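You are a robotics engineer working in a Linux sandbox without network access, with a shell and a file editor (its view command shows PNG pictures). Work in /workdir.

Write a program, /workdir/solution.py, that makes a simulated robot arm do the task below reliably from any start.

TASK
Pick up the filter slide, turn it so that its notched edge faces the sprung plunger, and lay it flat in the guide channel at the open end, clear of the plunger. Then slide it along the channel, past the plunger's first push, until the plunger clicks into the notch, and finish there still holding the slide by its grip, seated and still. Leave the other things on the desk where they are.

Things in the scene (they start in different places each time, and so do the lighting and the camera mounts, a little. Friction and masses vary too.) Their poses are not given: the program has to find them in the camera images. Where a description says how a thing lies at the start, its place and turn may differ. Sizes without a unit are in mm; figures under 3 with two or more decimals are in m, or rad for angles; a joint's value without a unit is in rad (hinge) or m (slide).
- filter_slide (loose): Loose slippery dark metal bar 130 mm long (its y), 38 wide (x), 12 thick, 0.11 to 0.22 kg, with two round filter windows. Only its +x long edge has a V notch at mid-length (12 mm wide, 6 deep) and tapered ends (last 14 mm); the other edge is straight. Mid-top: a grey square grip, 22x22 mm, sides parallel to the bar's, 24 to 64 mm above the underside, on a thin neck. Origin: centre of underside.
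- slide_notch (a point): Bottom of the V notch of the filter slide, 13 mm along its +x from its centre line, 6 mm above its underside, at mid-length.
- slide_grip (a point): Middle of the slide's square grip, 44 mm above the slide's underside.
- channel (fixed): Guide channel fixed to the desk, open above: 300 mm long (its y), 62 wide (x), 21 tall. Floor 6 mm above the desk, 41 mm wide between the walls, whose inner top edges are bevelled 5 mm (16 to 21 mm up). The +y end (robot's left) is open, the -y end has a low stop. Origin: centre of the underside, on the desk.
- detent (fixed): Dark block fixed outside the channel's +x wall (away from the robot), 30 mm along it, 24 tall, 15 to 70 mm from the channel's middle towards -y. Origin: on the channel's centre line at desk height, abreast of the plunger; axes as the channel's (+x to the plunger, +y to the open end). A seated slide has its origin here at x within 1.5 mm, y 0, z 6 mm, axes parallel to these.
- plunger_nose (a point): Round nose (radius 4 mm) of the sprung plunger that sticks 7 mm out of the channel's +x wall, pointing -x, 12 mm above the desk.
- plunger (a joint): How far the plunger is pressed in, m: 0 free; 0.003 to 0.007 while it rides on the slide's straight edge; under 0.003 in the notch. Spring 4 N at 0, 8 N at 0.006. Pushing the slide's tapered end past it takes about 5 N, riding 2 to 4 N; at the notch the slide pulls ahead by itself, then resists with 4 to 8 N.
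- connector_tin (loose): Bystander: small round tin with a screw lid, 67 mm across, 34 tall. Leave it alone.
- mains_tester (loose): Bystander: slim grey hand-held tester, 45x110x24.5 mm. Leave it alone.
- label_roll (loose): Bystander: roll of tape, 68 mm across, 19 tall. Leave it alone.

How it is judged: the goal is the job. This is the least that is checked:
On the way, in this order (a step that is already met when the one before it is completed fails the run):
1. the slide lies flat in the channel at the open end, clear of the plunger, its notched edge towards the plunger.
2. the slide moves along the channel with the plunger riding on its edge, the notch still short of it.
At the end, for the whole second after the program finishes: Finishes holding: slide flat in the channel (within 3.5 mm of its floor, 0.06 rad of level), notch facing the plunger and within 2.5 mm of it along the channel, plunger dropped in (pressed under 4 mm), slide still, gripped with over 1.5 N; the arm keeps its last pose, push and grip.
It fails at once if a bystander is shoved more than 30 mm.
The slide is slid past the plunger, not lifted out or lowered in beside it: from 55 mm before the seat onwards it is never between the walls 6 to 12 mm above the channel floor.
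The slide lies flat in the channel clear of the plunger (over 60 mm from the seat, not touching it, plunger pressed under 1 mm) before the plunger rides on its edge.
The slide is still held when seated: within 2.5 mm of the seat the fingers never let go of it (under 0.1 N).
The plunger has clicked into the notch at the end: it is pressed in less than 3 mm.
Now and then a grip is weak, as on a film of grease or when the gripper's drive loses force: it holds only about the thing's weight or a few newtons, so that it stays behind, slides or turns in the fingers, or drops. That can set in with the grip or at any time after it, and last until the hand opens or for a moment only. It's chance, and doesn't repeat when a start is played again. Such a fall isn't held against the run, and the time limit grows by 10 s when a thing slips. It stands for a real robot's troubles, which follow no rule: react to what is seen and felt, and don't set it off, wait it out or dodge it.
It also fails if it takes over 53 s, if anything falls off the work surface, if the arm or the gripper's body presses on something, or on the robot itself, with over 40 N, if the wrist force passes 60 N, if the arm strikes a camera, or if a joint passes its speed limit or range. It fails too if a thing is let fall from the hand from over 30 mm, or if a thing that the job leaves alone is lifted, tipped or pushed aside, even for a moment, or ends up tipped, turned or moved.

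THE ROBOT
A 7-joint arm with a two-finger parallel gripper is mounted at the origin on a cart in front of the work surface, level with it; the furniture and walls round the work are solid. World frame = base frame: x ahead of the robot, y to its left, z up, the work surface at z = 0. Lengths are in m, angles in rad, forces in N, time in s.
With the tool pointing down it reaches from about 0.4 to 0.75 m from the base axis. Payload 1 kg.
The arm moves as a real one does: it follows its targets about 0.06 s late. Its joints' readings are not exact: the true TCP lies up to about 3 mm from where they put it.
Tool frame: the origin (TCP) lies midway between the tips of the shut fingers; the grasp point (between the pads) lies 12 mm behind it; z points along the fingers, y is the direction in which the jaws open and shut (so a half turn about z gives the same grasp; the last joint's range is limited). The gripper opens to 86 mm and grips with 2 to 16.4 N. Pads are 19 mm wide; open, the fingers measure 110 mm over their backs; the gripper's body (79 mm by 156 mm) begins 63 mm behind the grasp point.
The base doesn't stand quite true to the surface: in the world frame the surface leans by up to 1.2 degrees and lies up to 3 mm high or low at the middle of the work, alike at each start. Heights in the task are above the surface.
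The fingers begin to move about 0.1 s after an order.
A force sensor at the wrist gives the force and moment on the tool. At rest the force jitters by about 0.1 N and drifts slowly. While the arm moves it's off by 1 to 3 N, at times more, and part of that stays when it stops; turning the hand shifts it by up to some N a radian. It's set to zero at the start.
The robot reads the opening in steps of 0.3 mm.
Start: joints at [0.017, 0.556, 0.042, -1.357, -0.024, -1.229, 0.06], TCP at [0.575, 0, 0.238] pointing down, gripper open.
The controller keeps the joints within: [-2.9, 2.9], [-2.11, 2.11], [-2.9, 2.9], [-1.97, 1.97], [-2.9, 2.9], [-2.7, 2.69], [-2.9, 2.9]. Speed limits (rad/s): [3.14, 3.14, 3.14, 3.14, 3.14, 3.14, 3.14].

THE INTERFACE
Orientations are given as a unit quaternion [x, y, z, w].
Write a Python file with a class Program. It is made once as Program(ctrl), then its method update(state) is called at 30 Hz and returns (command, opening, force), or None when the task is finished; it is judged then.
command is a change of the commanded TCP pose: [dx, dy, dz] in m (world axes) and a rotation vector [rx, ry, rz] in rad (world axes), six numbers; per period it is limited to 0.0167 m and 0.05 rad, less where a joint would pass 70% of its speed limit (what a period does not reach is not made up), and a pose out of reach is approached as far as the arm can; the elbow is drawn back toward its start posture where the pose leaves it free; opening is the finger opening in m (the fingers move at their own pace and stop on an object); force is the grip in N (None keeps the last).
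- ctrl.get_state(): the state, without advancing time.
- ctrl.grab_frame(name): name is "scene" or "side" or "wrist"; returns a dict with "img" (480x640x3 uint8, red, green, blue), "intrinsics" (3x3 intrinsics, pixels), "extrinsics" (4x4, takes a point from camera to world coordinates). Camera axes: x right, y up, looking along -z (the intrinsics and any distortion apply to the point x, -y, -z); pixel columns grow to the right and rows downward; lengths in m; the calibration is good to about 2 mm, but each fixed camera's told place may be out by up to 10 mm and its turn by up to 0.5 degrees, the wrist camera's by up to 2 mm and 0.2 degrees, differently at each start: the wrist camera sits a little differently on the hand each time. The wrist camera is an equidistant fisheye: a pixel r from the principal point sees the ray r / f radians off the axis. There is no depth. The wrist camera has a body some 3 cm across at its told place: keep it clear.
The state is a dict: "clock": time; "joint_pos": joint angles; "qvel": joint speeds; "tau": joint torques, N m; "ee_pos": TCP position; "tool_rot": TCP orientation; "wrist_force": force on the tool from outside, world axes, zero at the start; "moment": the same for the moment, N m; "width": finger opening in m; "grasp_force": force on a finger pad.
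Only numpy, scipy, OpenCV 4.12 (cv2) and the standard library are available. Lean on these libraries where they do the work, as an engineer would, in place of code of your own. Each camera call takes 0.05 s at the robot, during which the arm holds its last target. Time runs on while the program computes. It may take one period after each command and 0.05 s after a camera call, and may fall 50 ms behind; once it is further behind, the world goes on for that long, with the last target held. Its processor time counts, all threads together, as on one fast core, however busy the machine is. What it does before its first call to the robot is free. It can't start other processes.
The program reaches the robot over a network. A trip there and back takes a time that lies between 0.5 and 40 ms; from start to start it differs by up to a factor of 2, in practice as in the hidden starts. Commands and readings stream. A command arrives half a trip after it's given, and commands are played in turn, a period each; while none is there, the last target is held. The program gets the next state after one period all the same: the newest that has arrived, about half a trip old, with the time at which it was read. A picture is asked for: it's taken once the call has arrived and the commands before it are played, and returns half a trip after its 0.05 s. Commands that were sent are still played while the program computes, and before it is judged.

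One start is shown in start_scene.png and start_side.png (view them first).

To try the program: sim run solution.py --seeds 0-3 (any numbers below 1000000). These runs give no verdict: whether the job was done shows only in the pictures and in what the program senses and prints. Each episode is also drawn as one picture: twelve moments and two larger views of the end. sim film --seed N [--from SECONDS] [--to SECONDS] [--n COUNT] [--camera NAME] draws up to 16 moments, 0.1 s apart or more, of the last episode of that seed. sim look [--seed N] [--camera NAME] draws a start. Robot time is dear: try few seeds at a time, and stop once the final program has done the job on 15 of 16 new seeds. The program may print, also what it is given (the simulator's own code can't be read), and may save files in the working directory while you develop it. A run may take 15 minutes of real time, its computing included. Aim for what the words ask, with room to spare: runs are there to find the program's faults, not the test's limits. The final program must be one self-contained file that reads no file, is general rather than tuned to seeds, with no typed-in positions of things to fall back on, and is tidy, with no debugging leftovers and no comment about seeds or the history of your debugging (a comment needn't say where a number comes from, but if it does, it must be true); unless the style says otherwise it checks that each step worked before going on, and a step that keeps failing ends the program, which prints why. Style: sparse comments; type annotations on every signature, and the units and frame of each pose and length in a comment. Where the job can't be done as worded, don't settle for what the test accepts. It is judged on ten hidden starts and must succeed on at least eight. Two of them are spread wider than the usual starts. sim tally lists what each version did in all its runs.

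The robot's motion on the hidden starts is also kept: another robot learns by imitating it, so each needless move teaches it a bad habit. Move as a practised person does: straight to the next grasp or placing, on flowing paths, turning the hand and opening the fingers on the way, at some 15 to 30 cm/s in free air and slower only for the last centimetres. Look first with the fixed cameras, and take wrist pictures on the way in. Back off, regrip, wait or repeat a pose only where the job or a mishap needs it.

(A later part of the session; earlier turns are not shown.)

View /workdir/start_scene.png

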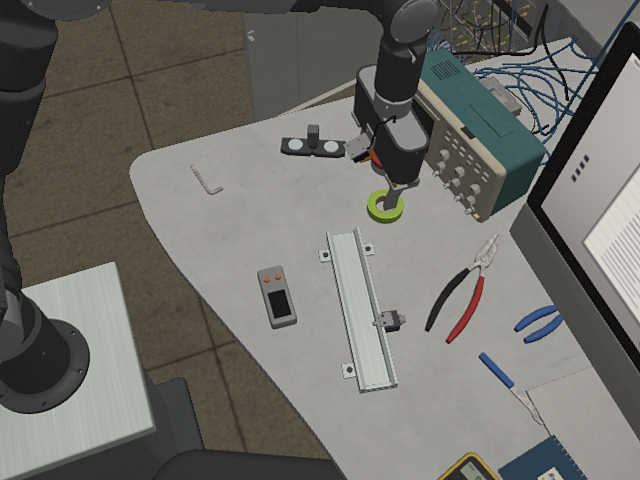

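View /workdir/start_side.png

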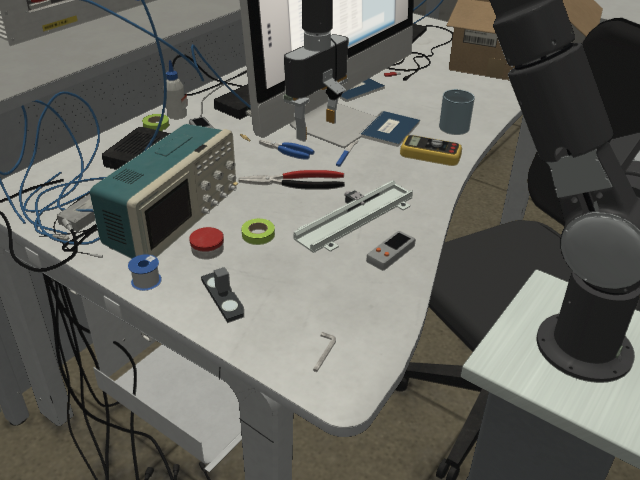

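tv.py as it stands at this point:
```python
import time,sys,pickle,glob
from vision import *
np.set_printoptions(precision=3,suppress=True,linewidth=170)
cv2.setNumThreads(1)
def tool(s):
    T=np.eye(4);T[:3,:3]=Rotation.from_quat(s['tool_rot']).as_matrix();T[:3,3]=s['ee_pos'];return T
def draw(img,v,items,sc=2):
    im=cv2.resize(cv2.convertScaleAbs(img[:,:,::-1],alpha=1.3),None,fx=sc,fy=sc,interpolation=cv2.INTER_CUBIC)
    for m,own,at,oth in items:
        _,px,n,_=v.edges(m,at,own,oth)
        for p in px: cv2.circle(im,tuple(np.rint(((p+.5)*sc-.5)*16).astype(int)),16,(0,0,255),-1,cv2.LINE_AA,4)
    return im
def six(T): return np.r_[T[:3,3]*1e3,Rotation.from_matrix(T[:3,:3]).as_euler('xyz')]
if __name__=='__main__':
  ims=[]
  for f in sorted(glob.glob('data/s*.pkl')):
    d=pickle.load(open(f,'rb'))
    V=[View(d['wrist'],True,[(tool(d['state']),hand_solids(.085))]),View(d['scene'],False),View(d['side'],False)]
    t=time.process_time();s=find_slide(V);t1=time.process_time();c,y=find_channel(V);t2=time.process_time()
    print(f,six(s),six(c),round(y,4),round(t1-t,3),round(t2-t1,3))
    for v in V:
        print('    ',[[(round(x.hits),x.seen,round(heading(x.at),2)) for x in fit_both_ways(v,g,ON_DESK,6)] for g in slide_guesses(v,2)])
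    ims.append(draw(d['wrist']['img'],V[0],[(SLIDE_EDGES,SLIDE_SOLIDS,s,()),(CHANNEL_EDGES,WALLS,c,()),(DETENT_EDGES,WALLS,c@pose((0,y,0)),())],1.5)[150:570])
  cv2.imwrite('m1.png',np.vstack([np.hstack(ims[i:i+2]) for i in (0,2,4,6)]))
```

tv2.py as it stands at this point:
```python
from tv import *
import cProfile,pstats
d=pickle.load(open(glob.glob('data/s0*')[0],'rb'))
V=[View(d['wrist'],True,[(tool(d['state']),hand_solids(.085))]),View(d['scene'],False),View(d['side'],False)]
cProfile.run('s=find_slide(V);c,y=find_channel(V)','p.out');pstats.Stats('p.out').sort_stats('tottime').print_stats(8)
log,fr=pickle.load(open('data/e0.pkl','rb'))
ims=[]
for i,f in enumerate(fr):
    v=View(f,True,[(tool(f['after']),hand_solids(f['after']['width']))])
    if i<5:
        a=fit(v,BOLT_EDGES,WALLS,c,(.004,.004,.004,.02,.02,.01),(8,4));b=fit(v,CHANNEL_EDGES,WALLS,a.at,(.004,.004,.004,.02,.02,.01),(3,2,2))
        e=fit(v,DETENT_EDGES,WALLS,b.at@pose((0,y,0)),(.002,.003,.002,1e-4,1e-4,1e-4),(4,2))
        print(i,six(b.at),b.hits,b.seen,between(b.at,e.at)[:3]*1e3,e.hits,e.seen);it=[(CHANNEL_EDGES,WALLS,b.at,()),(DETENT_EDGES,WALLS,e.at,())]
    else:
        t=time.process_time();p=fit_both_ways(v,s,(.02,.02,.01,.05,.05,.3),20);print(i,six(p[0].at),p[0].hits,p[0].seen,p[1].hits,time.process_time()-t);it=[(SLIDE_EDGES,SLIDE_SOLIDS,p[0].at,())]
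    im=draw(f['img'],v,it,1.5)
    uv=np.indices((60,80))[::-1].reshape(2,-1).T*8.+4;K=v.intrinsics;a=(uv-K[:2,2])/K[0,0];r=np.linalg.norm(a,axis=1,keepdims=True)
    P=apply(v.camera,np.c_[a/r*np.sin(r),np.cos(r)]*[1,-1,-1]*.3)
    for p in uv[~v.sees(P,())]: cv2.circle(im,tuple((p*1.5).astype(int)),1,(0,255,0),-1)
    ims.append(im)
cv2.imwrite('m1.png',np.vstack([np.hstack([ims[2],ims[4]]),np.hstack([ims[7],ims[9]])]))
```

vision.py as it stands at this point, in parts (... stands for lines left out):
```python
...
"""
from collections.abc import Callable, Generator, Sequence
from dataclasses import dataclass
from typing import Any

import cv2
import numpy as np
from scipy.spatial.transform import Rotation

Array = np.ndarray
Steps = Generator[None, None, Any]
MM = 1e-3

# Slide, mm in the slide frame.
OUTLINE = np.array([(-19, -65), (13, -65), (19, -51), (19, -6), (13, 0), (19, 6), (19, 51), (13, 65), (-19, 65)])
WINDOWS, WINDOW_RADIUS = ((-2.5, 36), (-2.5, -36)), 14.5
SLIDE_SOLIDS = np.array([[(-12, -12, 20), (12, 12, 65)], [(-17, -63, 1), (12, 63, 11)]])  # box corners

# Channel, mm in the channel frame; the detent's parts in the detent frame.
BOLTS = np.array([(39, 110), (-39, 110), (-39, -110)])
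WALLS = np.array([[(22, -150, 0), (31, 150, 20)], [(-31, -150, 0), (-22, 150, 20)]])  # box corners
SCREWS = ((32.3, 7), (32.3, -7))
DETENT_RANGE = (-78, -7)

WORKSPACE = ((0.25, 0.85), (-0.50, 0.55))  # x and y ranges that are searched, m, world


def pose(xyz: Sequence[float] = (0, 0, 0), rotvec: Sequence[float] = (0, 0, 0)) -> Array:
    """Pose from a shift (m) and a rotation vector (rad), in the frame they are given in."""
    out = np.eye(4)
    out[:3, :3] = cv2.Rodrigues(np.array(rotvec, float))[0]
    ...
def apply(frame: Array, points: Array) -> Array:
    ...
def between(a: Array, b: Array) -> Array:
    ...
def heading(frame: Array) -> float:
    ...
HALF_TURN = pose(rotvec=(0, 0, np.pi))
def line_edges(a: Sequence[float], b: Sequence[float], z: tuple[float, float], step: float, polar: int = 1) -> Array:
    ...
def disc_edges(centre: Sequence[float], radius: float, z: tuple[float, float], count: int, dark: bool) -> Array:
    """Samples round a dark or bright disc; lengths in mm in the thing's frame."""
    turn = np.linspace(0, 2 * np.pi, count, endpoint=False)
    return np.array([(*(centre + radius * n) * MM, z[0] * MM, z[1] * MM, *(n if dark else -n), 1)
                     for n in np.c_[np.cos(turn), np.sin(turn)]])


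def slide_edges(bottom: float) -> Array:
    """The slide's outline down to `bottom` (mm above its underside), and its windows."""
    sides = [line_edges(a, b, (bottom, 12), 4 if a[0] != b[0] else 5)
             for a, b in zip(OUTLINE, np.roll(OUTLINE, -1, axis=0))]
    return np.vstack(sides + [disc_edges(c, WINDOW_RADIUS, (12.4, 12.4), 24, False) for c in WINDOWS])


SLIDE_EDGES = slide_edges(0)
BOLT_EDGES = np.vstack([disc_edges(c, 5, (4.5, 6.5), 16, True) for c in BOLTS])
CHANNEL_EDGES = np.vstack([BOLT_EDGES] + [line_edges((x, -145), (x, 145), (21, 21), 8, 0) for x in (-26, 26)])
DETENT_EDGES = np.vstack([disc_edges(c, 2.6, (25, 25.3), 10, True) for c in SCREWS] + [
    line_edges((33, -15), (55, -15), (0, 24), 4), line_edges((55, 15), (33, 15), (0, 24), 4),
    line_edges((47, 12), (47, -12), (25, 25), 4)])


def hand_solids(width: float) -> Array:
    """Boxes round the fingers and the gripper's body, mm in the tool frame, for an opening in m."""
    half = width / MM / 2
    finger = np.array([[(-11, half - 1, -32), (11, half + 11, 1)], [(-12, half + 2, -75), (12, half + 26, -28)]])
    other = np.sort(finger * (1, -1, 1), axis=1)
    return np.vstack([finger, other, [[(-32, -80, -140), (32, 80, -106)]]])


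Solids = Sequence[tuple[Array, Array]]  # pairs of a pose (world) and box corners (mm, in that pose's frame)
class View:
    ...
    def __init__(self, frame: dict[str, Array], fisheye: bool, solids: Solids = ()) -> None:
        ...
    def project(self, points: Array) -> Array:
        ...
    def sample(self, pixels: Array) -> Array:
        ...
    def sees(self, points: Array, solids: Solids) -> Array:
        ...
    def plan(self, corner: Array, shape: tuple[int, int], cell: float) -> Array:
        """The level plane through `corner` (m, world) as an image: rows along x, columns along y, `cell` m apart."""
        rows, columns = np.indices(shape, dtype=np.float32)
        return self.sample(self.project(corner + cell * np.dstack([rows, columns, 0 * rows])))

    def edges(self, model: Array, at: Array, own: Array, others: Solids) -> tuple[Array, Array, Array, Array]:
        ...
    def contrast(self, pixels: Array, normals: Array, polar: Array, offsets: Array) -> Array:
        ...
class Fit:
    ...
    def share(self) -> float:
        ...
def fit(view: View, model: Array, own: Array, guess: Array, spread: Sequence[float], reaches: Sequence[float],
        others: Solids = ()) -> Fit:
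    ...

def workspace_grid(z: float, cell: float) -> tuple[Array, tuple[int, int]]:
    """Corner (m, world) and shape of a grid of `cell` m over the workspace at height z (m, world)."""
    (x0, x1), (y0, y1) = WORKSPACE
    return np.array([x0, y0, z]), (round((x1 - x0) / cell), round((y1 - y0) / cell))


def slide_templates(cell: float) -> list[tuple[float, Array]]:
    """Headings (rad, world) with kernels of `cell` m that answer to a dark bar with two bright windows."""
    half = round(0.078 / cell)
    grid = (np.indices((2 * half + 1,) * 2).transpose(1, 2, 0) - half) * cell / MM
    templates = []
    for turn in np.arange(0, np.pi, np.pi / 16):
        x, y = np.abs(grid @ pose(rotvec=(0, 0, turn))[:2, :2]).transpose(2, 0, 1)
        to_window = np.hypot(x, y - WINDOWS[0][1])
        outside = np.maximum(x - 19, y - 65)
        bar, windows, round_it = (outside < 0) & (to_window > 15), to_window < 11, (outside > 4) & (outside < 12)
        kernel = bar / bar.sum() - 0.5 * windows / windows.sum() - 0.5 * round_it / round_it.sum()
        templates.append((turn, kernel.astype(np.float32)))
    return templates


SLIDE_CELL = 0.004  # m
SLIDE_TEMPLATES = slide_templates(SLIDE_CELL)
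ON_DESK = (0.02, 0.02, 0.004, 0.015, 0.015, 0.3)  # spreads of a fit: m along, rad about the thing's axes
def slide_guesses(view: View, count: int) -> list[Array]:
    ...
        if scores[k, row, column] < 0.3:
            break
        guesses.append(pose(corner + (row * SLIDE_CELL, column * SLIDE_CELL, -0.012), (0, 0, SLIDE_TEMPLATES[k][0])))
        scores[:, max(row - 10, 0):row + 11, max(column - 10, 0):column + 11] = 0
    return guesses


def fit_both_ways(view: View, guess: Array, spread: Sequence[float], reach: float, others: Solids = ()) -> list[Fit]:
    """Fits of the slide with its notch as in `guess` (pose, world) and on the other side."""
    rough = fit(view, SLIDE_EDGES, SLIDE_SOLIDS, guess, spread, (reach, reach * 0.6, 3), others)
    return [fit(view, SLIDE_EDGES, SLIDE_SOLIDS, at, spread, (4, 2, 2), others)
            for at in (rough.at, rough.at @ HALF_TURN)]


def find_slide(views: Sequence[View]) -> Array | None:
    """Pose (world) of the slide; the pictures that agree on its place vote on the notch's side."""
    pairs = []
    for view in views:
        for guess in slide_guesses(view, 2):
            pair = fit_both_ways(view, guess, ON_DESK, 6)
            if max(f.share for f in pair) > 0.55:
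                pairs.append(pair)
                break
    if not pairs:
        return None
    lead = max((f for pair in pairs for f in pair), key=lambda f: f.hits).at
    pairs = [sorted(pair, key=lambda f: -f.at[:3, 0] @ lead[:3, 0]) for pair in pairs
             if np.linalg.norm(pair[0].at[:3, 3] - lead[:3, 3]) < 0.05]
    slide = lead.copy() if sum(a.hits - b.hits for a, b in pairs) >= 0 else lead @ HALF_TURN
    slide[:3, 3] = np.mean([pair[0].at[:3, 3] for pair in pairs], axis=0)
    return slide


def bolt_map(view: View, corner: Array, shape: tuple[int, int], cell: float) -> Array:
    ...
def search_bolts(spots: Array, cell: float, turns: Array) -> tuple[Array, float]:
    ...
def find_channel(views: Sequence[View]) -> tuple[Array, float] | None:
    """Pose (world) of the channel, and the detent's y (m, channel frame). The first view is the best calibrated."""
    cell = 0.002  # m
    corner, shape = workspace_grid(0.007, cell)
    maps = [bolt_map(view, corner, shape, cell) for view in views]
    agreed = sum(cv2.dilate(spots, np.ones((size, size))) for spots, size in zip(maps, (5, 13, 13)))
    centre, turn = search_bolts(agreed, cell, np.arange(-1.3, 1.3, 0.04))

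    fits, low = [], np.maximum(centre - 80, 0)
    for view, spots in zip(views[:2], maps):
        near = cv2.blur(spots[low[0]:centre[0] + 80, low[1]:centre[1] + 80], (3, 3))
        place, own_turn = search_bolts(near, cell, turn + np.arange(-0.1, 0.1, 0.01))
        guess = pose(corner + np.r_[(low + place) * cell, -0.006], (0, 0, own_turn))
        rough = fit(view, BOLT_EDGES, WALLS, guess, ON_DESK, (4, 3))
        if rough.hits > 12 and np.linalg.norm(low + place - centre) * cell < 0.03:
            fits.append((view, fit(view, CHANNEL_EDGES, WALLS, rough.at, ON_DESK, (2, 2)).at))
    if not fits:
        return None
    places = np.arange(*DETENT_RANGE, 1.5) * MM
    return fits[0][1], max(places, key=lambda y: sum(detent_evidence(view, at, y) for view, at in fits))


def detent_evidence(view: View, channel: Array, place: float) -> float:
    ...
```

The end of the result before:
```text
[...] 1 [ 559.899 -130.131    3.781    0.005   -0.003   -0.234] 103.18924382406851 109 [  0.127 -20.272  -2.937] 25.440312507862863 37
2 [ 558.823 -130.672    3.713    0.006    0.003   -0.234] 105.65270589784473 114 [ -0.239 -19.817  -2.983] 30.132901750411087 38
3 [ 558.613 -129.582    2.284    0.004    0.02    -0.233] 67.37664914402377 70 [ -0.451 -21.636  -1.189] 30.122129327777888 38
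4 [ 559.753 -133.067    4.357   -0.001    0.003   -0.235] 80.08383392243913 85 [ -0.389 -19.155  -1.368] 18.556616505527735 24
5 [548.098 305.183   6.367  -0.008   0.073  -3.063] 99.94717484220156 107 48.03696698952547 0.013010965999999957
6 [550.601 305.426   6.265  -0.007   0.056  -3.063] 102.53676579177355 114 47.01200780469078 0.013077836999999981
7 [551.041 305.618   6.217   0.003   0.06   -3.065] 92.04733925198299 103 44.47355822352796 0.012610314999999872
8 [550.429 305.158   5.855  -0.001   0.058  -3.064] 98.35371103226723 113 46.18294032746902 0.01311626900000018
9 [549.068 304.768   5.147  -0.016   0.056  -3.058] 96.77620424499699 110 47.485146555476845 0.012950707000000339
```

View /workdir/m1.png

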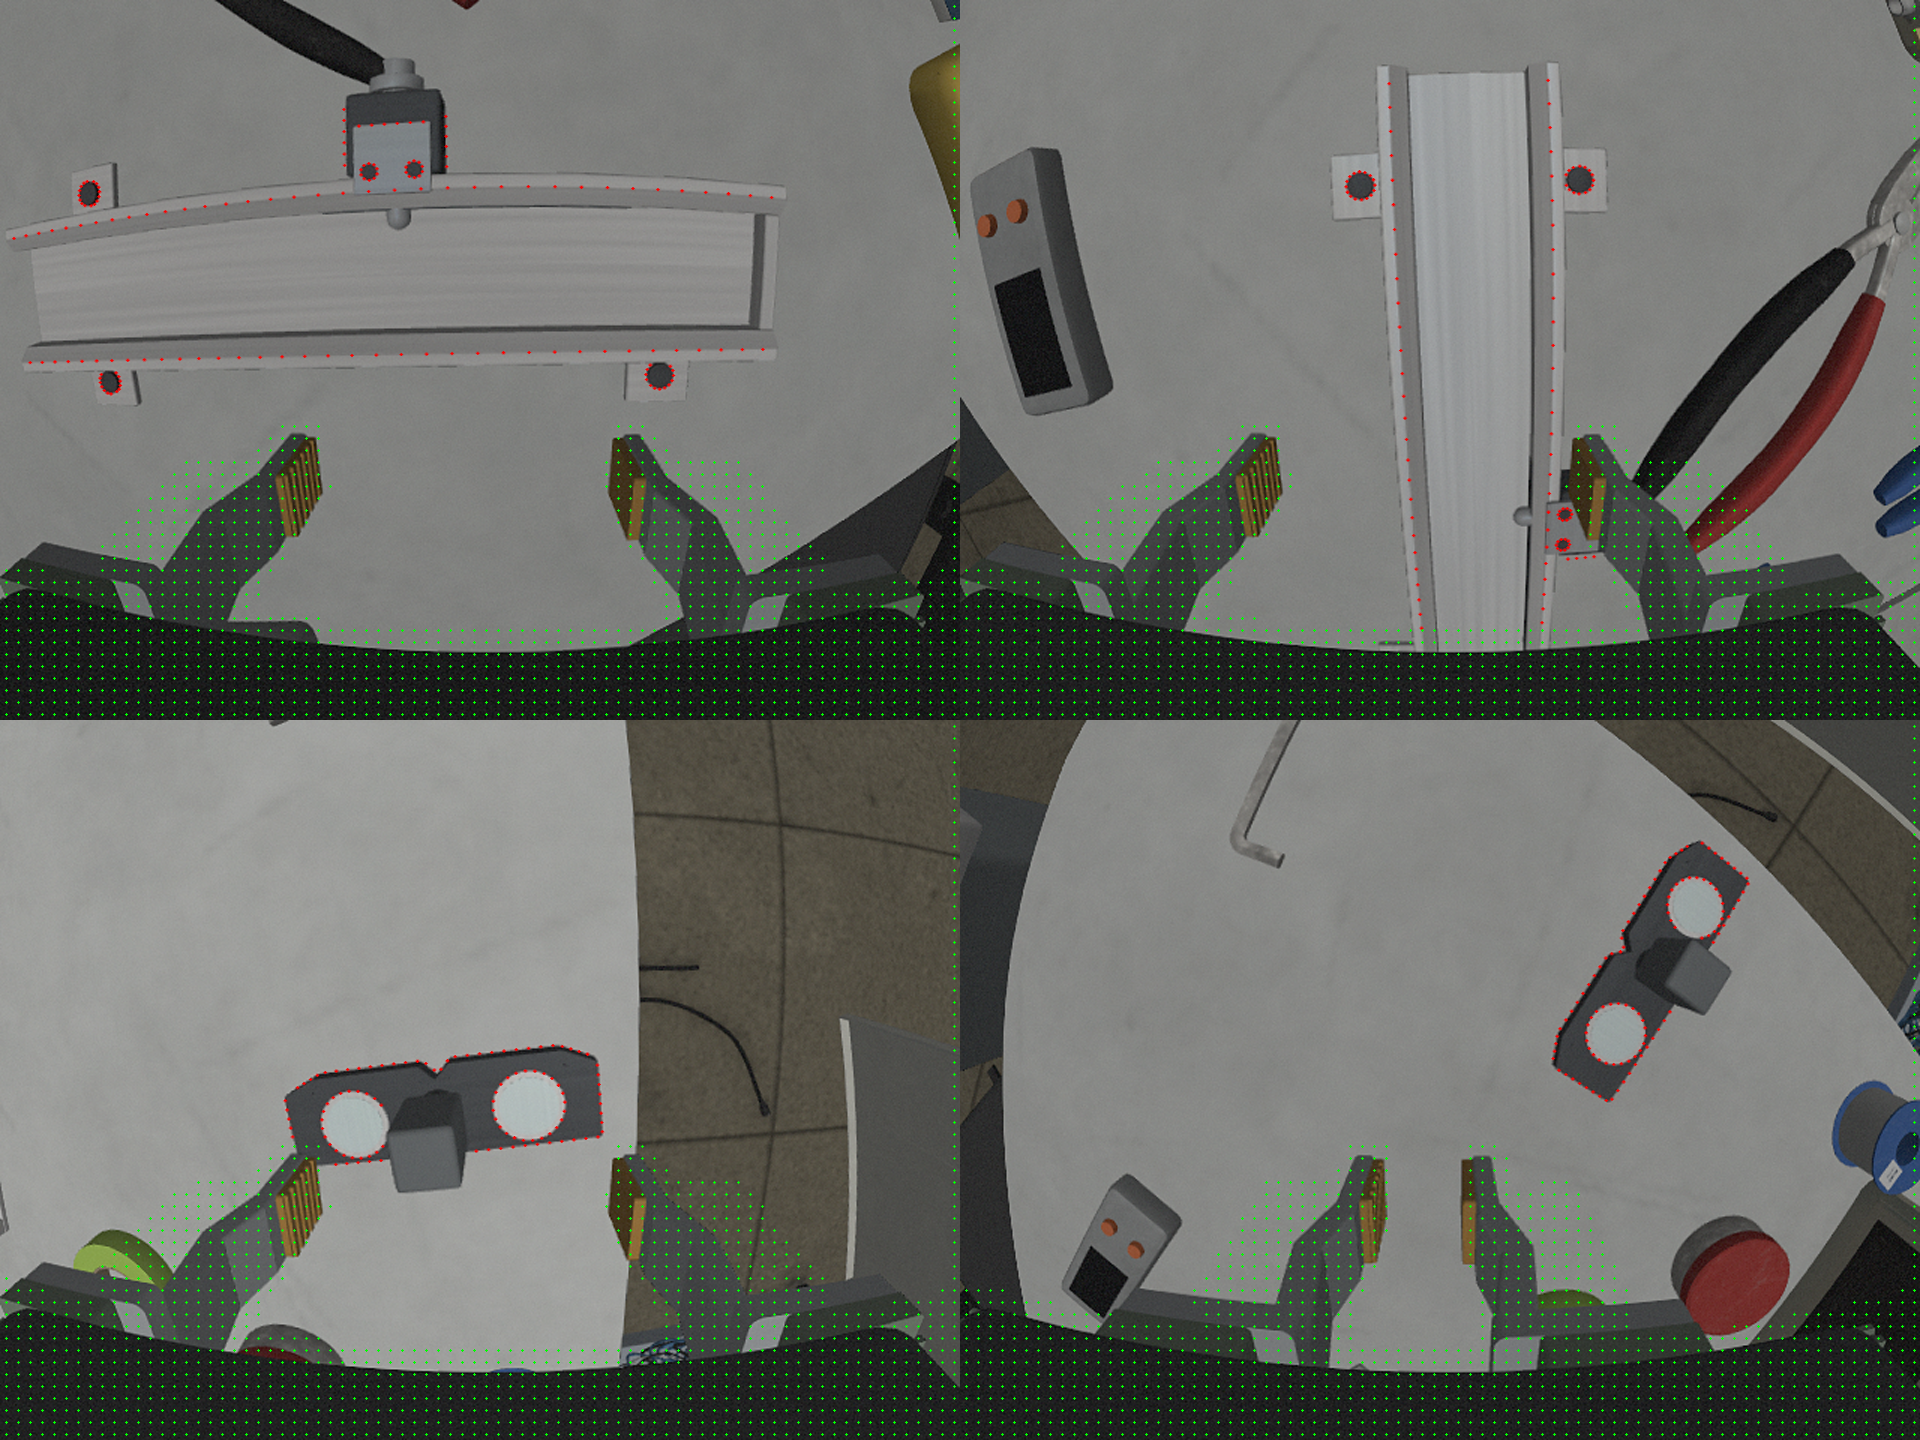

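```bash
cd /workdir; cat > ba.py <<'E'
from tv import *
from scipy.optimize import least_squares
d=pickle.load(open(glob.glob('data/s0*')[0],'rb'))
V=[View(d['wrist'],True,[(tool(d['state']),hand_solids(.085))]),View(d['scene'],False),View(d['side'],False)]
s=find_slide(V);c,y=find_channel(V)
log,fr=pickle.load(open('data/e0.pkl','rb'))
VV=[View(f,True,[(tool(f['after']),hand_solids(f['after']['width']))]) for f in fr]
def ba(build,g0,names,views,ats,own,ng):
  g=np.array(g0,float)
  for it in range(3):
    obs=[]
    M=build(g)
    for v,at in zip(views,ats):
        eye=apply(np.linalg.inv(at),v.camera[:3,3]);facing=np.sum((eye[:2]-M[:,:2])*M[:,4:6],1)>0
        P=np.c_[M[:,:2],np.where(facing,M[:,2],M[:,3])];idx=np.where(v.sees(apply(at,P),[(at,own)]))[0]
        _,px,n,pol=v.edges(M,at,own,());off=np.arange(-2.5,2.5,.05);st=cv2.blur(v.contrast(px,n,pol,off),(15,1));b=st.argmax(1);ok=(st.max(1)>.08)&(b>2)&(b<97)
        obs.append((idx[ok],facing[idx[ok]],(px+n*off[b][:,None])[ok],n[ok]))
    def res(x):
        M=build(x[:len(g)]);r=[]
        for k,(v,at,(idx,fc,px,n)) in enumerate(zip(views,ats,obs)):
            q=x[len(g)+6*k:][:6]*1e-3;m=M[idx];P=np.c_[m[:,:2],np.where(fc,m[:,2],m[:,3])]
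            r.append(((v.project(apply(at@pose(q[:3],q[3:]),P))-px)*n).sum(1))
        return np.concatenate(r+[(x[:len(g)]-g0)*.1])
    o=least_squares(res,np.r_[g,np.zeros(6*len(views))],loss='soft_l1',f_scale=.3,diff_step=None)
    g=o.x[:len(g)];ats=[at@pose(q[:3]*1e-3,q[3:]*1e-3) for at,q in zip(ats,o.x[len(g):].reshape(-1,6))]
  print(dict(zip(names.split(),g.round(2).tolist())),np.median(abs(o.fun)))
  for a in ats: print(six(a))
def le(a,b,z,n,pol=1): return line_edges(a,b,z,np.linalg.norm(np.subtract(b,a))/n,pol)
def bs(g):
    wx,wy,wr,wz,grow,zb=g
    M=np.vstack([line_edges(a,b,(zb,12),4) for a,b in zip(OUTLINE,np.roll(OUTLINE,-1,axis=0))]);M[:,:2]+=M[:,4:6]*grow*1e-3
    return np.vstack([M]+[disc_edges((wx,sy*wy),wr,(wz,wz),24,False) for sy in (1,-1)])
vs=VV[5:]+VV[:1]
ba(bs,[-2.5,36,14.5,12.4,0,0],'wx wy wr wz grow zb',vs,[fit_both_ways(v,s,(.02,.02,.01,.05,.05,.3),15)[0].at for v in vs],SLIDE_SOLIDS,0)
def bc(g):
    bx,br,b0,b1,lx,dy,sx,sy,sr,s0,s1,px,pz,bw,bz=g
    D=np.vstack([disc_edges((sx,k*sy),sr,(s0,s1),10,True) for k in (1,-1)]+[le((34,-bw),(52,-bw),(0,bz),5),le((52,bw),(34,bw),(0,bz),5),le((px,11),(px,-11),(pz,pz),6)]);D[:,1]+=dy*1e-3
    return np.vstack([disc_edges(c,br,(b0,b1),16,True) for c in ((bx,110),(-bx,110),(-bx,-110))]+[line_edges((x,-145),(x,145),(21,21),8,0) for x in (-lx,lx)]+[D])
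vs=VV[:5]
ba(bc,[39,5,4.5,6.5,26,-19.5,32.3,7,2.6,25,25.3,47,25,15,24],'bx br b0 b1 lx dy sx sy sr s0 s1 px pz bw bz',vs,[fit(v,CHANNEL_EDGES,WALLS,fit(v,BOLT_EDGES,WALLS,c,(.004,.004,.004,.02,.02,.01),(8,4)).at,(.004,.004,.004,.02,.02,.01),(3,2,2)).at for v in vs],WALLS,0)
E
python3 ba.py
```

```text
{'wx': -1.97, 'wy': 36.0, 'wr': 14.52, 'wz': 13.15, 'grow': 0.04, 'zb': 2.77} 0.0630471461374776
[547.605 305.176   6.326  -0.01   -0.004  -3.062]
[550.158 305.404   6.343  -0.009  -0.005  -3.062]
[550.519 305.694   6.403  -0.008  -0.     -3.062]
[549.768 305.137   6.16   -0.005  -0.007  -3.063]
[548.315 304.536   5.834  -0.006  -0.005  -3.061]
[546.279 304.023   6.469  -0.007  -0.003  -3.064]
{'bx': 39.01, 'br': 4.81, 'b0': 5.57, 'b1': 7.72, 'lx': 26.18, 'dy': -19.88, 'sx': 32.07, 'sy': 6.99, 'sr': 2.44, 's0': 23.74, 's1': 24.43, 'px': 46.88, 'pz': 23.52, 'bw': 14.72, 'bz': 21.15} 0.10188538325444634
[ 560.199 -132.359    2.853    0.007    0.002   -0.237]
[ 559.948 -130.163    2.659    0.007    0.001   -0.234]
[ 558.718 -130.691    2.624    0.006    0.002   -0.234]
[ 558.878 -131.754    3.052    0.002   -0.002   -0.233]
[ 559.756 -133.057    3.095    0.001    0.005   -0.235]
```

```bash
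cd /workdir; python3 - <<'E'
s=open('vision.py').read()
def rep(a,b):
    global s
    assert a in s,a
    s=s.replace(a,b)
rep("((-2.5, 36), (-2.5, -36))","((-2, 36), (-2, -36))")
i=s.index("def slide_edges");j=s.index("def hand_solids")
s=s[:i]+'''SLIDE_EDGES = np.vstack(
    [line_edges(a, b, (2.5, 12), 4 if a[0] != b[0] else 5) for a, b in zip(OUTLINE, np.roll(OUTLINE, -1, axis=0))]
    + [disc_edges(c, WINDOW_RADIUS, (13.1, 13.1), 24, False) for c in WINDOWS])
BOLT_EDGES = np.vstack([disc_edges(c, 4.8, (5.6, 7.7), 16, True) for c in BOLTS])
CHANNEL_EDGES = np.vstack([BOLT_EDGES] + [line_edges((x, -145), (x, 145), (21, 21), 8, 0) for x in (-26.2, 26.2)])
DETENT_EDGES = np.vstack(
    [disc_edges(c, 2.45, (23.7, 24.4), 10, True) for c in SCREWS]
    + [line_edges((33, -14.7), (54, -14.7), (0, 21.2), 4), line_edges((54, 14.7), (33, 14.7), (0, 21.2), 4),
       line_edges((46.9, 12), (46.9, -12), (23.5, 23.5), 4)])


'''+s[j:]
rep("((32.3, 7), (32.3, -7))","((32, 7), (32, -7))")
rep("WALLS = np.array([[(22, -150, 0), (31, 150, 20)], [(-31, -150, 0), (-22, 150, 20)]])  # box corners",
"""WALLS = np.array([[(20.5, -150, 0), (31, 150, 16)], [(23, -150, 0), (31, 150, 20)],
                  [(-31, -150, 0), (-20.5, 150, 16)], [(-31, -150, 0), (-23, 150, 20)]])  # box corners""")
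rep("SLIDE_SOLIDS = np.array([[(-12, -12, 20), (12, 12, 65)], [(-17, -63, 1), (12, 63, 11)]])  # box corners",
"""SLIDE_CORE = np.array([[(-12, -12, 20), (12, 12, 65)], [(-17, -63, 3), (12, 63, 11)]])  # box corners
SLIDE_HULL = np.array([[(-13, -13, 12), (13, 13, 65)], [(-21, -67, 0), (21, 67, 13)]])""")
s=s.replace("SLIDE_SOLIDS","SLIDE_CORE")
rep("""[[(-11, half - 1, -32), (11, half + 11, 1)], [(-12, half + 2, -75), (12, half + 26, -28)]]""","""[[(-11, half - 1, -45), (11, half + 10, 1)], [(-12, half, -80), (12, half + 18, -40)],
                       [(-12, half, -106), (12, half + 50, -78)]]""")
rep("""        rows, columns = np.indices(shape, dtype=np.float32)
        return self.sample(self.project(corner + cell * np.dstack([rows, columns, 0 * rows])))""",
"""        rows, columns = np.mgrid[-4:shape[0] + 8:4, -4:shape[1] + 8:4] + 1.5
        pixels = self.project(corner + cell * np.dstack([rows, columns, 0 * rows])).astype(np.float32)
        return self.sample(cv2.resize(pixels, None, fx=4, fy=4)[4:shape[0] + 4, 4:shape[1] + 4])""")
i=s.index("def slide_templates");j=s.index("def fit_both_ways")
s=s[:i]+'''def slide_template(turn: float, cell: float) -> Array:
    """Spectrum of a kernel that answers to a dark bar with two bright windows; heading in rad, world; cell in m."""
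    shape = workspace_grid(0, cell)[1]
    grid = np.dstack(np.meshgrid(*(fft.fftfreq(n) * n * cell / MM for n in shape), indexing="ij"))
    x, y = np.abs(grid @ pose(rotvec=(0, 0, turn))[:2, :2]).transpose(2, 0, 1)
    to_window = np.hypot(x, y - WINDOWS[0][1])
    outside = np.maximum(x - 19, y - 65)
    bar, windows, surround = (outside < 0) & (to_window > 15), to_window < 11, (outside > 4) & (outside < 12)
    return fft.rfft2((bar / bar.sum() - 0.5 * windows / windows.sum() - 0.5 * surround / surround.sum()).astype("f"))


SLIDE_CELL = 0.004  # m
SLIDE_TURNS = np.arange(16) * np.pi / 16
SLIDE_TEMPLATES = np.array([slide_template(turn, SLIDE_CELL) for turn in SLIDE_TURNS])


def slide_guesses(view: View, count: int) -> list[Array]:
    """The likeliest poses (world) of the slide in a picture, each up to a half turn."""
    corner, shape = workspace_grid(0.016, SLIDE_CELL)
    plan = view.plan(corner, shape, SLIDE_CELL)
    dark = np.clip((0.85 - plan / np.percentile(plan, 75)) / 0.3, 0, 1).astype(np.float32)
    scores = fft.irfft2(fft.rfft2(dark) * SLIDE_TEMPLATES, shape)
    guesses = []
    for _ in range(count):
        k, row, column = np.unravel_index(scores.argmax(), scores.shape)
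        if scores[k, row, column] < 0.3:
            break
        guesses.append(pose(corner + (row * SLIDE_CELL, column * SLIDE_CELL, -0.012), (0, 0, SLIDE_TURNS[k])))
        scores[:, max(row - 10, 0):row + 11, max(column - 10, 0):column + 11] = 0
    return guesses


'''+s[j:]
rep("from scipy.spatial","from scipy import fft\nfrom scipy.spatial")
rep("WORKSPACE = ((0.25, 0.85), (-0.50, 0.55))  # x and y ranges that are searched, m, world","""WORKSPACE = ((0.23, 0.87), (-0.50, 0.58))  # x and y ranges that are searched, m, world

# How far a guessed pose may be out: m along, then rad about, the thing's own x, y and z.
ON_DESK = (0.02, 0.02, 0.005, 0.015, 0.015, 0.3)
FALLEN = (0.02, 0.02, 0.015, 0.3, 0.3, 0.3)
IN_HAND = (0.004, 0.004, 0.006, 0.04, 0.04, 0.05)
SEEN_BEFORE = (0.003, 0.003, 0.003, 0.008, 0.008, 0.008)
ALONG_CHANNEL = (0.0005, 0.004, 0.0005, 1e-4, 1e-4, 1e-4)""")
rep("def find_slide(views: Sequence[View])","def find_slide(views: Sequence[View], spread: Sequence[float])")
rep("fit_both_ways(view, guess, ON_DESK, 6)","fit_both_ways(view, guess, spread, 12 if view.fisheye else 6)")
rep("""    return fits[0][1], max(places, key=lambda y: sum(detent_evidence(view, at, y) for view, at in fits))""",
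"""    place = max(places, key=lambda y: sum(detent_evidence(view, at, y) for view, at in fits))
    for view, at in reversed(fits):
        place = refine_detent(view, at, place)
    return fits[0][1], place""")
s+='''

def refine_detent(view: View, channel: Array, place: float, others: Solids = ()) -> float:
    """The detent's y (m, channel frame) on a channel at that pose (world); `place` if too little of it shows."""
    found = fit(view, DETENT_EDGES, WALLS, channel @ pose((0, place, 0)), ALONG_CHANNEL, (4, 2), others)
    return float(between(channel, found.at)[1]) if found.hits > 15 else place
'''
open('vision.py','w').write(s)
E
cat > motion.py <<'E'


PERIOD = 1 / 30
POINT_DOWN = pose(rotvec=(np.pi, 0, 0))
START = (0.575, 0.0, 0.238, 0.0, 0.0, 0.0)  # the robot's first target, as hand coordinates
SPEED, TURN_RATE = 0.28, 1.35  # cruising, m/s and rad/s
XY_TURN, Z, ALL = np.array([1, 1, 0, 1, 1, 1]), np.array([0, 0, 1, 0, 0, 0]), np.ones(6)


# Hand coordinates: the TCP's x, y, z (m), its heading, and its lean about x and y (rad), all in the world frame.
def hand_pose(q: Array) -> Array:
    """TCP pose (world) of hand coordinates."""
    return pose(q[:3], (q[4], q[5], 0)) @ pose(rotvec=(0, 0, q[3])) @ POINT_DOWN


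def hand_coordinates(tool: Array, near: float) -> Array:
    """Hand coordinates of a TCP pose (world), with the heading within half a turn of `near` (rad)."""
    axis = np.cross((0, 0, 1), -tool[:3, 2])
    lean = axis / np.sinc(np.arccos(np.clip(-tool[2, 2], -1, 1)) / np.pi)
    turn = heading(pose(rotvec=-lean) @ tool)
    return np.r_[tool[:3, 3], near + (turn - near + np.pi) % (2 * np.pi) - np.pi, lean[:2]]


@dataclass
class Stroke:
    """A change of hand coordinates with smooth ramps in speed."""
    change: Array
    duration: float
    time: float = 0.0

    @property
    def left(self) -> float:
        return self.duration - self.time

    def progress(self) -> float:
        ramp = min(self.duration / 2, 0.5)
        t = float(np.clip(min(self.time, self.left), 0, None))
        covered = t - ramp / 2 if t > ramp else (t - ramp / np.pi * np.sin(np.pi * t / ramp)) / 2
        share = covered / (self.duration - ramp)
        return share if self.time < self.left else 1 - share


class Motion:
    """The commanded TCP pose as a sum of overlapping strokes, so that moves and corrections blend."""

    def __init__(self) -> None:
        self.sent = np.array(START)  # hand coordinates, as are the next two
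        self.goal = self.sent.copy()
        self.velocity = np.zeros(6)  # per period
        self.strokes: list[Stroke] = []

    def move(self, target: Array, axes: Array = ALL, least: float = 0.4, speed: float = SPEED) -> Stroke:
        """Add a stroke to `target` (hand coordinates) along `axes`, of at least `least` s and at most `speed` m/s."""
        change = (target - self.goal) * axes
        cruise = max(np.linalg.norm(change[:3]) / speed, np.linalg.norm(change[3:]) / TURN_RATE)
        self.strokes.append(Stroke(change, max(least, cruise + min(cruise, 0.5))))
        self.goal = self.goal + change
        return self.strokes[-1]

    def brake(self, duration: float) -> None:
        """Drop all strokes and come to rest within `duration` s."""
        coast = Stroke(self.velocity * duration / PERIOD, 2 * duration, duration)
        self.strokes, self.goal = [coast], self.sent + coast.change / 2

    def step(self) -> Array:
        """The next period's command: shift (m) and rotation vector (rad), world axes."""
        for stroke in self.strokes:
            stroke.time += PERIOD
        self.strokes = [stroke for stroke in self.strokes if stroke.left > 0]
        change = self.goal - sum(s.change * (1 - s.progress()) for s in self.strokes) - self.sent
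        self.velocity = change / max(1, np.linalg.norm(change[:3]) / 0.015, np.linalg.norm(change[3:]) / 0.048)
        turn = hand_pose(self.sent + self.velocity)[:3, :3] @ hand_pose(self.sent)[:3, :3].T
        self.sent = self.sent + self.velocity
        return np.r_[self.velocity[:3], Rotation.from_matrix(turn).as_rotvec()]


OPEN, GRIP_FORCE = 0.052, 16.4  # m, N
GRIP_HEIGHT = 0.030  # TCP above the slide's underside, m
HOVER = 0.080  # TCP above the grasp when the slide is looked at, m
CARRY = 0.048  # slide's underside above the desk, m
FLOOR = 0.006  # channel frame z, m
LAY_Y = 0.080  # slide's origin when laid at the open end, channel frame y, m
RUN_X = -0.0005  # slide's origin while it slides, channel frame x, m
ATTEMPTS = 5


def grasp(quarter: int) -> Array:
    """TCP pose (slide frame) that takes the grip with the hand turned by `quarter` right angles."""
    return pose((0, 0, GRIP_HEIGHT), (0, 0, quarter * np.pi / 2)) @ POINT_DOWN


class Mishap(Exception):
    """A step did not work; the slide has to be taken anew."""


class Program:
    def __init__(self, ctrl: Any) -> None:
        self.ctrl = ctrl
        self.state: dict[str, Any] = {}
        self.motion = Motion()
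        self.opening = OPEN
        self.mount = np.eye(4)  # TCP pose, wrist camera frame
        self.channel = np.eye(4)  # pose, world
        self.detent = 0.0  # y, m, channel frame
        self.slide = np.eye(4)  # pose when last seen, world
        self.quarter = 0  # see grasp()
        self.hold = np.eye(4)  # TCP pose when last seen, slide frame
        self.steps = self.run()

    def update(self, state: dict[str, Any]) -> tuple[Array, float, float] | None:
        self.state = state
        try:
            next(self.steps)
        except StopIteration:
            return None
        return self.motion.step(), self.opening, GRIP_FORCE

    def run(self) -> Steps:
        if not self.survey():
            print("Giving up: the slide or the channel is not to be seen.")
            return
        for attempt in range(ATTEMPTS):
            try:
                if attempt:
                    yield from self.recover()
                yield from self.pick()
                if not self.in_channel():
                    yield from self.carry()
                    yield from self.lay()
                yield from self.seat()
                return
            except Mishap as mishap:
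                print(f"{self.state['clock']:.1f} s: {mishap}")
                self.motion.brake(0.2)
        yield from self.wait(self.resting)
        print(f"Giving up: the job failed {ATTEMPTS} times.")

    # Sensing

    def tool(self) -> Array:
        """Measured TCP pose, world."""
        return pose(self.state["ee_pos"], Rotation.from_quat(self.state["tool_rot"]).as_rotvec())

    def force(self) -> Array:
        """Force on the tool, N, channel axes."""
        return np.asarray(self.state["wrist_force"]) @ self.channel[:3, :3]

    def resting(self) -> bool:
        return not self.motion.strokes

    def holding(self) -> bool:
        return self.state["width"] > 0.017

    def firm(self) -> bool:
        return 0.019 < self.state["width"] < 0.0245 and self.state["grasp_force"] > 0.5 * GRIP_FORCE

    def in_channel(self) -> bool:
        """Whether the slide, as last seen, lay flat in the channel with its notch to the plunger's side."""
        x, y, z, *turn = between(self.channel, self.slide)
        return abs(x) < 0.004 and -0.09 < y < 0.12 and abs(z - FLOOR) < 0.004 and np.linalg.norm(turn) < 0.07

    def to_seat(self) -> float:
        """How far the slide, as last seen, is short of its seat along the channel, m."""
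        return float(between(self.channel, self.slide)[1] - self.detent)

    def wrist_view(self) -> View:
        frame = self.ctrl.grab_frame("wrist")
        return View(frame, True, [(frame["extrinsics"] @ self.mount, hand_solids(self.state["width"]))])

    def fixed_views(self) -> list[View]:
        hand = [(self.tool(), hand_solids(self.state["width"]))]
        return [View(self.ctrl.grab_frame(name), False, hand) for name in ("scene", "side")]

    def survey(self) -> bool:
        """Find the slide and the channel from the start pose."""
        fixed = self.fixed_views()
        self.state = self.ctrl.get_state()
        frame = self.ctrl.grab_frame("wrist")
        self.mount = np.linalg.inv(frame["extrinsics"]) @ self.tool()
        views = [View(frame, True, [(self.tool(), hand_solids(self.state["width"]))]), *fixed]
        slide, channel = find_slide(views, ON_DESK), find_channel(views)
        if slide is None or channel is None:
            return False
        self.slide, (self.channel, self.detent) = slide, channel
        return True

    def see_channel(self, view: View) -> None:
        """Bring the poses of the channel and the detent up to date."""
        others = [(self.slide, SLIDE_HULL)]
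        rough = fit(view, BOLT_EDGES, WALLS, self.channel, SEEN_BEFORE, (8, 4), others)
        found = fit(view, CHANNEL_EDGES, WALLS, rough.at, SEEN_BEFORE, (4, 2, 2), others)
        if found.share > 0.4:
            self.channel = found.at
            self.detent = refine_detent(view, self.channel, self.detent, others)

    def see_hold(self, view: View) -> bool:
        """Bring the slide's pose and the hold up to date; whether it still sits in the fingers as it did."""
        tool = view.camera @ self.mount
        self.slide = tool @ np.linalg.inv(self.hold)
        found = fit(view, SLIDE_EDGES, SLIDE_CORE, self.slide, IN_HAND, (10, 6, 3, 2), [(self.channel, WALLS)])
        if found.share < 0.55:
            return False
        self.slide, self.hold = found.at, np.linalg.inv(found.at) @ tool
        slip = between(grasp(self.quarter), self.hold)
        return bool(np.linalg.norm(slip[:3]) < 0.006 and np.linalg.norm(slip[3:]) < 0.1)

    # Moving

    def wait(self, done: Callable[[], bool], held: bool = False) -> Steps:
        """Play the motion until `done`, minding knocks and, if `held`, a loss of the slide."""
        while not done():
            yield
            if np.linalg.norm(self.force()) > 30:
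                raise Mishap("the hand has run into something")
            if held and not self.holding():
                raise Mishap("the slide has left the fingers")

    def pause(self, duration: float, held: bool = False) -> Steps:
        end = self.state["clock"] + duration
        yield from self.wait(lambda: self.state["clock"] >= end, held)

    def place_at(self, x: float, y: float, z: float) -> Array:
        """Hand coordinates that put the held slide's origin at x, y, z (m, channel frame), parallel to the channel."""
        return hand_coordinates(self.channel @ pose((x, y, z)) @ self.hold,
                                heading(self.channel) + self.quarter * np.pi / 2)

    def grasp_at(self, quarter: int) -> Array:
        """Hand coordinates of a grasp, with a heading in the middle of the last joint's range."""
        return hand_coordinates(self.slide @ grasp(quarter), np.arctan2(self.slide[1, 3], self.slide[0, 3]))

    def turning(self, quarter: int) -> float:
        """All the turning (rad) that a grasp leads to; jaws that push the slide square on are worth a little more."""
        first, last = self.grasp_at(quarter)[3], heading(self.channel) + quarter * np.pi / 2
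        beyond_range = abs(first - np.arctan2(self.slide[1, 3], self.slide[0, 3])) > 2.5
        return abs(first - self.motion.goal[3]) + abs(last - first) + 0.4 * abs(quarter) + 10 * beyond_range

    def pick(self) -> Steps:
        """Come down over the grip, looking at it on the way, and close the fingers on it."""
        self.quarter = min((-1, 0, 1), key=self.turning)
        offset = between(self.slide @ grasp(self.quarter), self.tool())
        if np.linalg.norm(offset[:2]) < 0.012 and abs(offset[2]) < 0.03 and np.linalg.norm(offset[3:]) < 0.3:
            descent = self.motion.move(self.grasp_at(self.quarter), speed=0.1)
        else:
            descent = yield from self.approach()
        yield from self.wait(lambda: descent.left < 0.15)
        self.opening, self.hold = 0.0, grasp(self.quarter)
        end = self.state["clock"] + 1.0
        yield from self.wait(lambda: self.firm() or self.state["clock"] > end, held=True)
        if not self.firm():
            raise Mishap("the grip is not firm")
        yield from self.pause(0.06)

    def approach(self) -> Steps:
        """Fly to the grasp; returns the stroke that ends there."""
        lift = HOVER * np.r_[self.slide[:3, 2], 0, 0, 0]
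        flight = self.motion.move(self.grasp_at(self.quarter) + lift, least=0.6)
        yield from self.wait(lambda: flight.left < 0.32)
        descent = self.motion.move(self.grasp_at(self.quarter), least=0.95)
        yield from self.wait(lambda: flight.left < 0.17)
        spread = ON_DESK if self.slide[2, 2] > 0.998 else FALLEN
        same, flipped = fit_both_ways(self.wrist_view(), self.slide, spread, 20, [(self.channel, WALLS)])
        if same.share < 0.55 or flipped.hits > same.hits:
            raise Mishap("the slide does not lie as it seemed to")
        self.slide = same.at
        self.motion.move(hand_coordinates(self.slide @ grasp(self.quarter), self.motion.goal[3]), least=0.5)
        return descent

    def carry(self) -> Steps:
        """Lift the slide, see that it has come along, and turn it on the way to the channel's open end."""
        origin = self.motion.goal.copy()
        above = self.place_at(0, LAY_Y, CARRY)
        above[2] = max(above[2], origin[2] + 0.04)
        lift = self.motion.move(above, Z, least=0.6)
        yield from self.wait(lambda: lift.time > 0.33, held=True)
        flight = self.motion.move(above, least=0.9)
        yield from self.wait(lambda: lift.time > 0.45, held=True)
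        if not (self.see_hold(self.wrist_view()) and self.firm()):
            self.motion.brake(0.15)
            yield from self.set_down(origin)
            raise Mishap("the slide slipped as it was lifted")
        self.motion.move(self.place_at(0, LAY_Y, CARRY), XY_TURN, least=flight.left)
        yield from self.wait(lambda: flight.left < 0.25, held=True)

    def lay(self) -> Steps:
        """Lower the slide between the walls until it meets the floor."""
        descent = self.motion.move(self.place_at(0, LAY_Y, FLOOR + 0.004), Z, least=0.9)
        yield from self.wait(lambda: descent.time > 0.13, held=True)
        view = self.wrist_view()
        self.see_hold(view)
        self.see_channel(view)
        self.motion.move(self.place_at(0, LAY_Y, FLOOR + 0.004))
        yield from self.wait(lambda: descent.left < 0.4, held=True)
        yield from self.set_down(self.place_at(0, LAY_Y, FLOOR - 0.002))

    def set_down(self, target: Array) -> Steps:
        """Go down to `target` (hand coordinates), or until the slide meets something."""
        recent = [self.force()[2]]
        descent = self.motion.move(target, least=0.6, speed=0.1)
        while descent.left > 0:
            yield
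            recent.append(self.force()[2])
            if min(recent[-2:]) - np.median(recent[:-2] or recent) > 3:
                self.motion.brake(PERIOD)
                return

    def seat(self) -> Steps:
        """Check that the slide lies in the channel, and push it along until the plunger is in the notch."""
        for _ in range(4):
            view = self.wrist_view()
            snug = self.see_hold(view) and self.firm()
            self.see_channel(view)
            way = self.to_seat()
            if not self.in_channel():
                raise Mishap("the slide does not lie flat in the channel")
            if not snug and abs(way) > 0.007:
                raise Mishap("the slide has slipped in the fingers")
            if abs(way) < 0.0012:
                print(f"Seated, {way / MM:+.1f} mm from the plunger, gripped with {self.state['grasp_force']:.1f} N.")
                return
            yield from self.push()
        raise Mishap("the slide does not stay in its seat")

    def push(self) -> Steps:
        """One stroke along the channel to the seat, slow for the last centimetre."""
        if self.to_seat() > 0.02:
            stroke = self.motion.move(self.place_at(RUN_X, self.detent + 0.008, FLOOR), least=0.6, speed=0.12)
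            yield from self.wait(lambda: stroke.left < 0.4, held=True)
        self.motion.move(self.place_at(RUN_X, self.detent, FLOOR), least=0.7)
        yield from self.wait(self.resting, held=True)
        yield from self.pause(0.25, held=True)

    def recover(self) -> Steps:
        """Let go and find the slide again, rising for a wider view if it is not between the fingers."""
        yield from self.wait(self.resting)
        self.opening = OPEN
        yield from self.pause(0.35)
        found = fit(self.wrist_view(), SLIDE_EDGES, SLIDE_CORE, self.slide, FALLEN, (20, 12, 6, 3, 2),
                    [(self.channel, WALLS)])
        if found.share > 0.6:
            self.slide = found.at
            return
        for height in (0.14, 0.24):  # TCP z, m, world
            self.motion.move(np.r_[self.motion.goal[:2], height, self.motion.goal[3], 0, 0])
            yield from self.wait(self.resting)
            slide = find_slide([self.wrist_view(), *self.fixed_views()], FALLEN)
            if slide is not None:
                self.slide = slide
                return
        raise Mishap("the slide is not to be seen")
E
cat > dev.py <<'E'


import pickle as _pk, os as _os
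np.set_printoptions(precision=3, suppress=True, linewidth=170)
def _six(T): return np.r_[T[:3,3]*1e3,Rotation.from_matrix(T[:3,:3]).as_euler('xyz')]
class _C:
    def __init__(s,c,p): s.c=c; s.p=p
    def get_state(s): return s.c.get_state()
    def grab_frame(s,n):
        f=s.c.grab_frame(n); s.p.frames.append((n,dict(f),s.p.state)); return f
_P=Program
_fit=fit
_last=[None]
def fit(*a,**k):
    r=_fit(*a,**k); _last[0]=r; return r
class Program(_P):
    def __init__(s,c):
        s.frames=[]; s.log=[]; s.tag='x'; s.marks=[]; super().__init__(_C(c,s))
    def say(s,*a): print(f"[{s.state['clock']:.2f}]",*a)
    def survey(s):
        r=super().survey(); s.tag=f"{s.slide[0,3]*1e3:.0f}_{s.slide[1,3]*1e3:.0f}"; s.say(s.tag,'slide',_six(s.slide),'ch',_six(s.channel),round(s.detent*1e3,1)); return r
    def see_hold(s,v):
        r=super().see_hold(v); b=between(grasp(s.quarter),s.hold); s.say('k',s.quarter,'hold',r,(b[:3]*1e3).round(1),b[3:],round(_last[0].hits),_last[0].seen); s.marks.append((len(s.frames)-1,s.slide,s.channel,s.detent)); return r
    def see_channel(s,v):
        super().see_channel(v); s.say('   ch',_six(s.channel),round(s.detent*1e3,1),round(_last[0].hits),'rel',_six(np.linalg.inv(s.channel)@s.slide)); s.marks[-1]=(len(s.frames)-1,s.slide,s.channel,s.detent)
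    def inject(s,r): return r
    def update(s,st):
        r=super().update(st); s.log.append((st,s.motion.sent.copy(),s.opening))
        if r is None: _pk.dump(dict(log=s.log,frames=s.frames,marks=s.marks,mount=s.mount,channel=s.channel,detent=s.detent),open(f'/workdir/runs/{s.tag}.pkl','wb'))
        else: r=s.inject(r)
        return r
E
mkdir -p runs; cat vision.py motion.py > solution.py; cat solution.py dev.py > try.py
sed -i 's/find_slide(V)/find_slide(V,ON_DESK)/; s/SLIDE_SOLIDS/SLIDE_CORE/g; s/from vision/from solution/' tv.py; python3 tv.py | grep data
```

```text
data/s0_18231.pkl [542.8   310.092   4.419  -0.026  -0.009  -3.057] [ 560.265 -132.337    2.838    0.007   -0.001   -0.237] -0.02 0.17 0.179
data/s1_3061.pkl [424.562 144.95    2.744   0.006  -0.002   0.487] [ 517.982 -186.896    2.529    0.001   -0.002   -0.2  ] -0.0303 0.18 0.115
data/s2_8219.pkl [557.63  286.443   4.926   0.003  -0.001   2.771] [510.677 -72.459   3.483   0.003   0.      0.046] -0.0464 0.462 0.121
data/s3_3262.pkl [532.097 273.833   3.038  -0.002  -0.017   1.838] [552.707 -83.394   3.246   0.008  -0.008   0.229] -0.0465 0.147 0.095
data/s4_37018.pkl [562.135 335.267   1.581   0.001  -0.005  -1.348] [ 579.927 -115.226    0.77     0.001   -0.007   -0.203] -0.0495 0.082 0.093
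data/s5_1562.pkl [553.04  164.187   2.015   0.001  -0.01   -2.111] [572.593 -95.123   0.456  -0.001   0.025  -0.103] -0.0502 0.092 0.098
data/s6_73035.pkl [470.858 168.68    6.893  -0.003  -0.002   2.215] [ 555.199 -127.516    4.723    0.007   -0.013   -0.058] -0.035 0.104 0.09
data/s7_43368.pkl [527.421 225.912   3.146  -0.     -0.011   1.75 ] [ 488.311 -119.816    3.352    0.002   -0.001   -0.132] -0.0223 0.202 0.112
```

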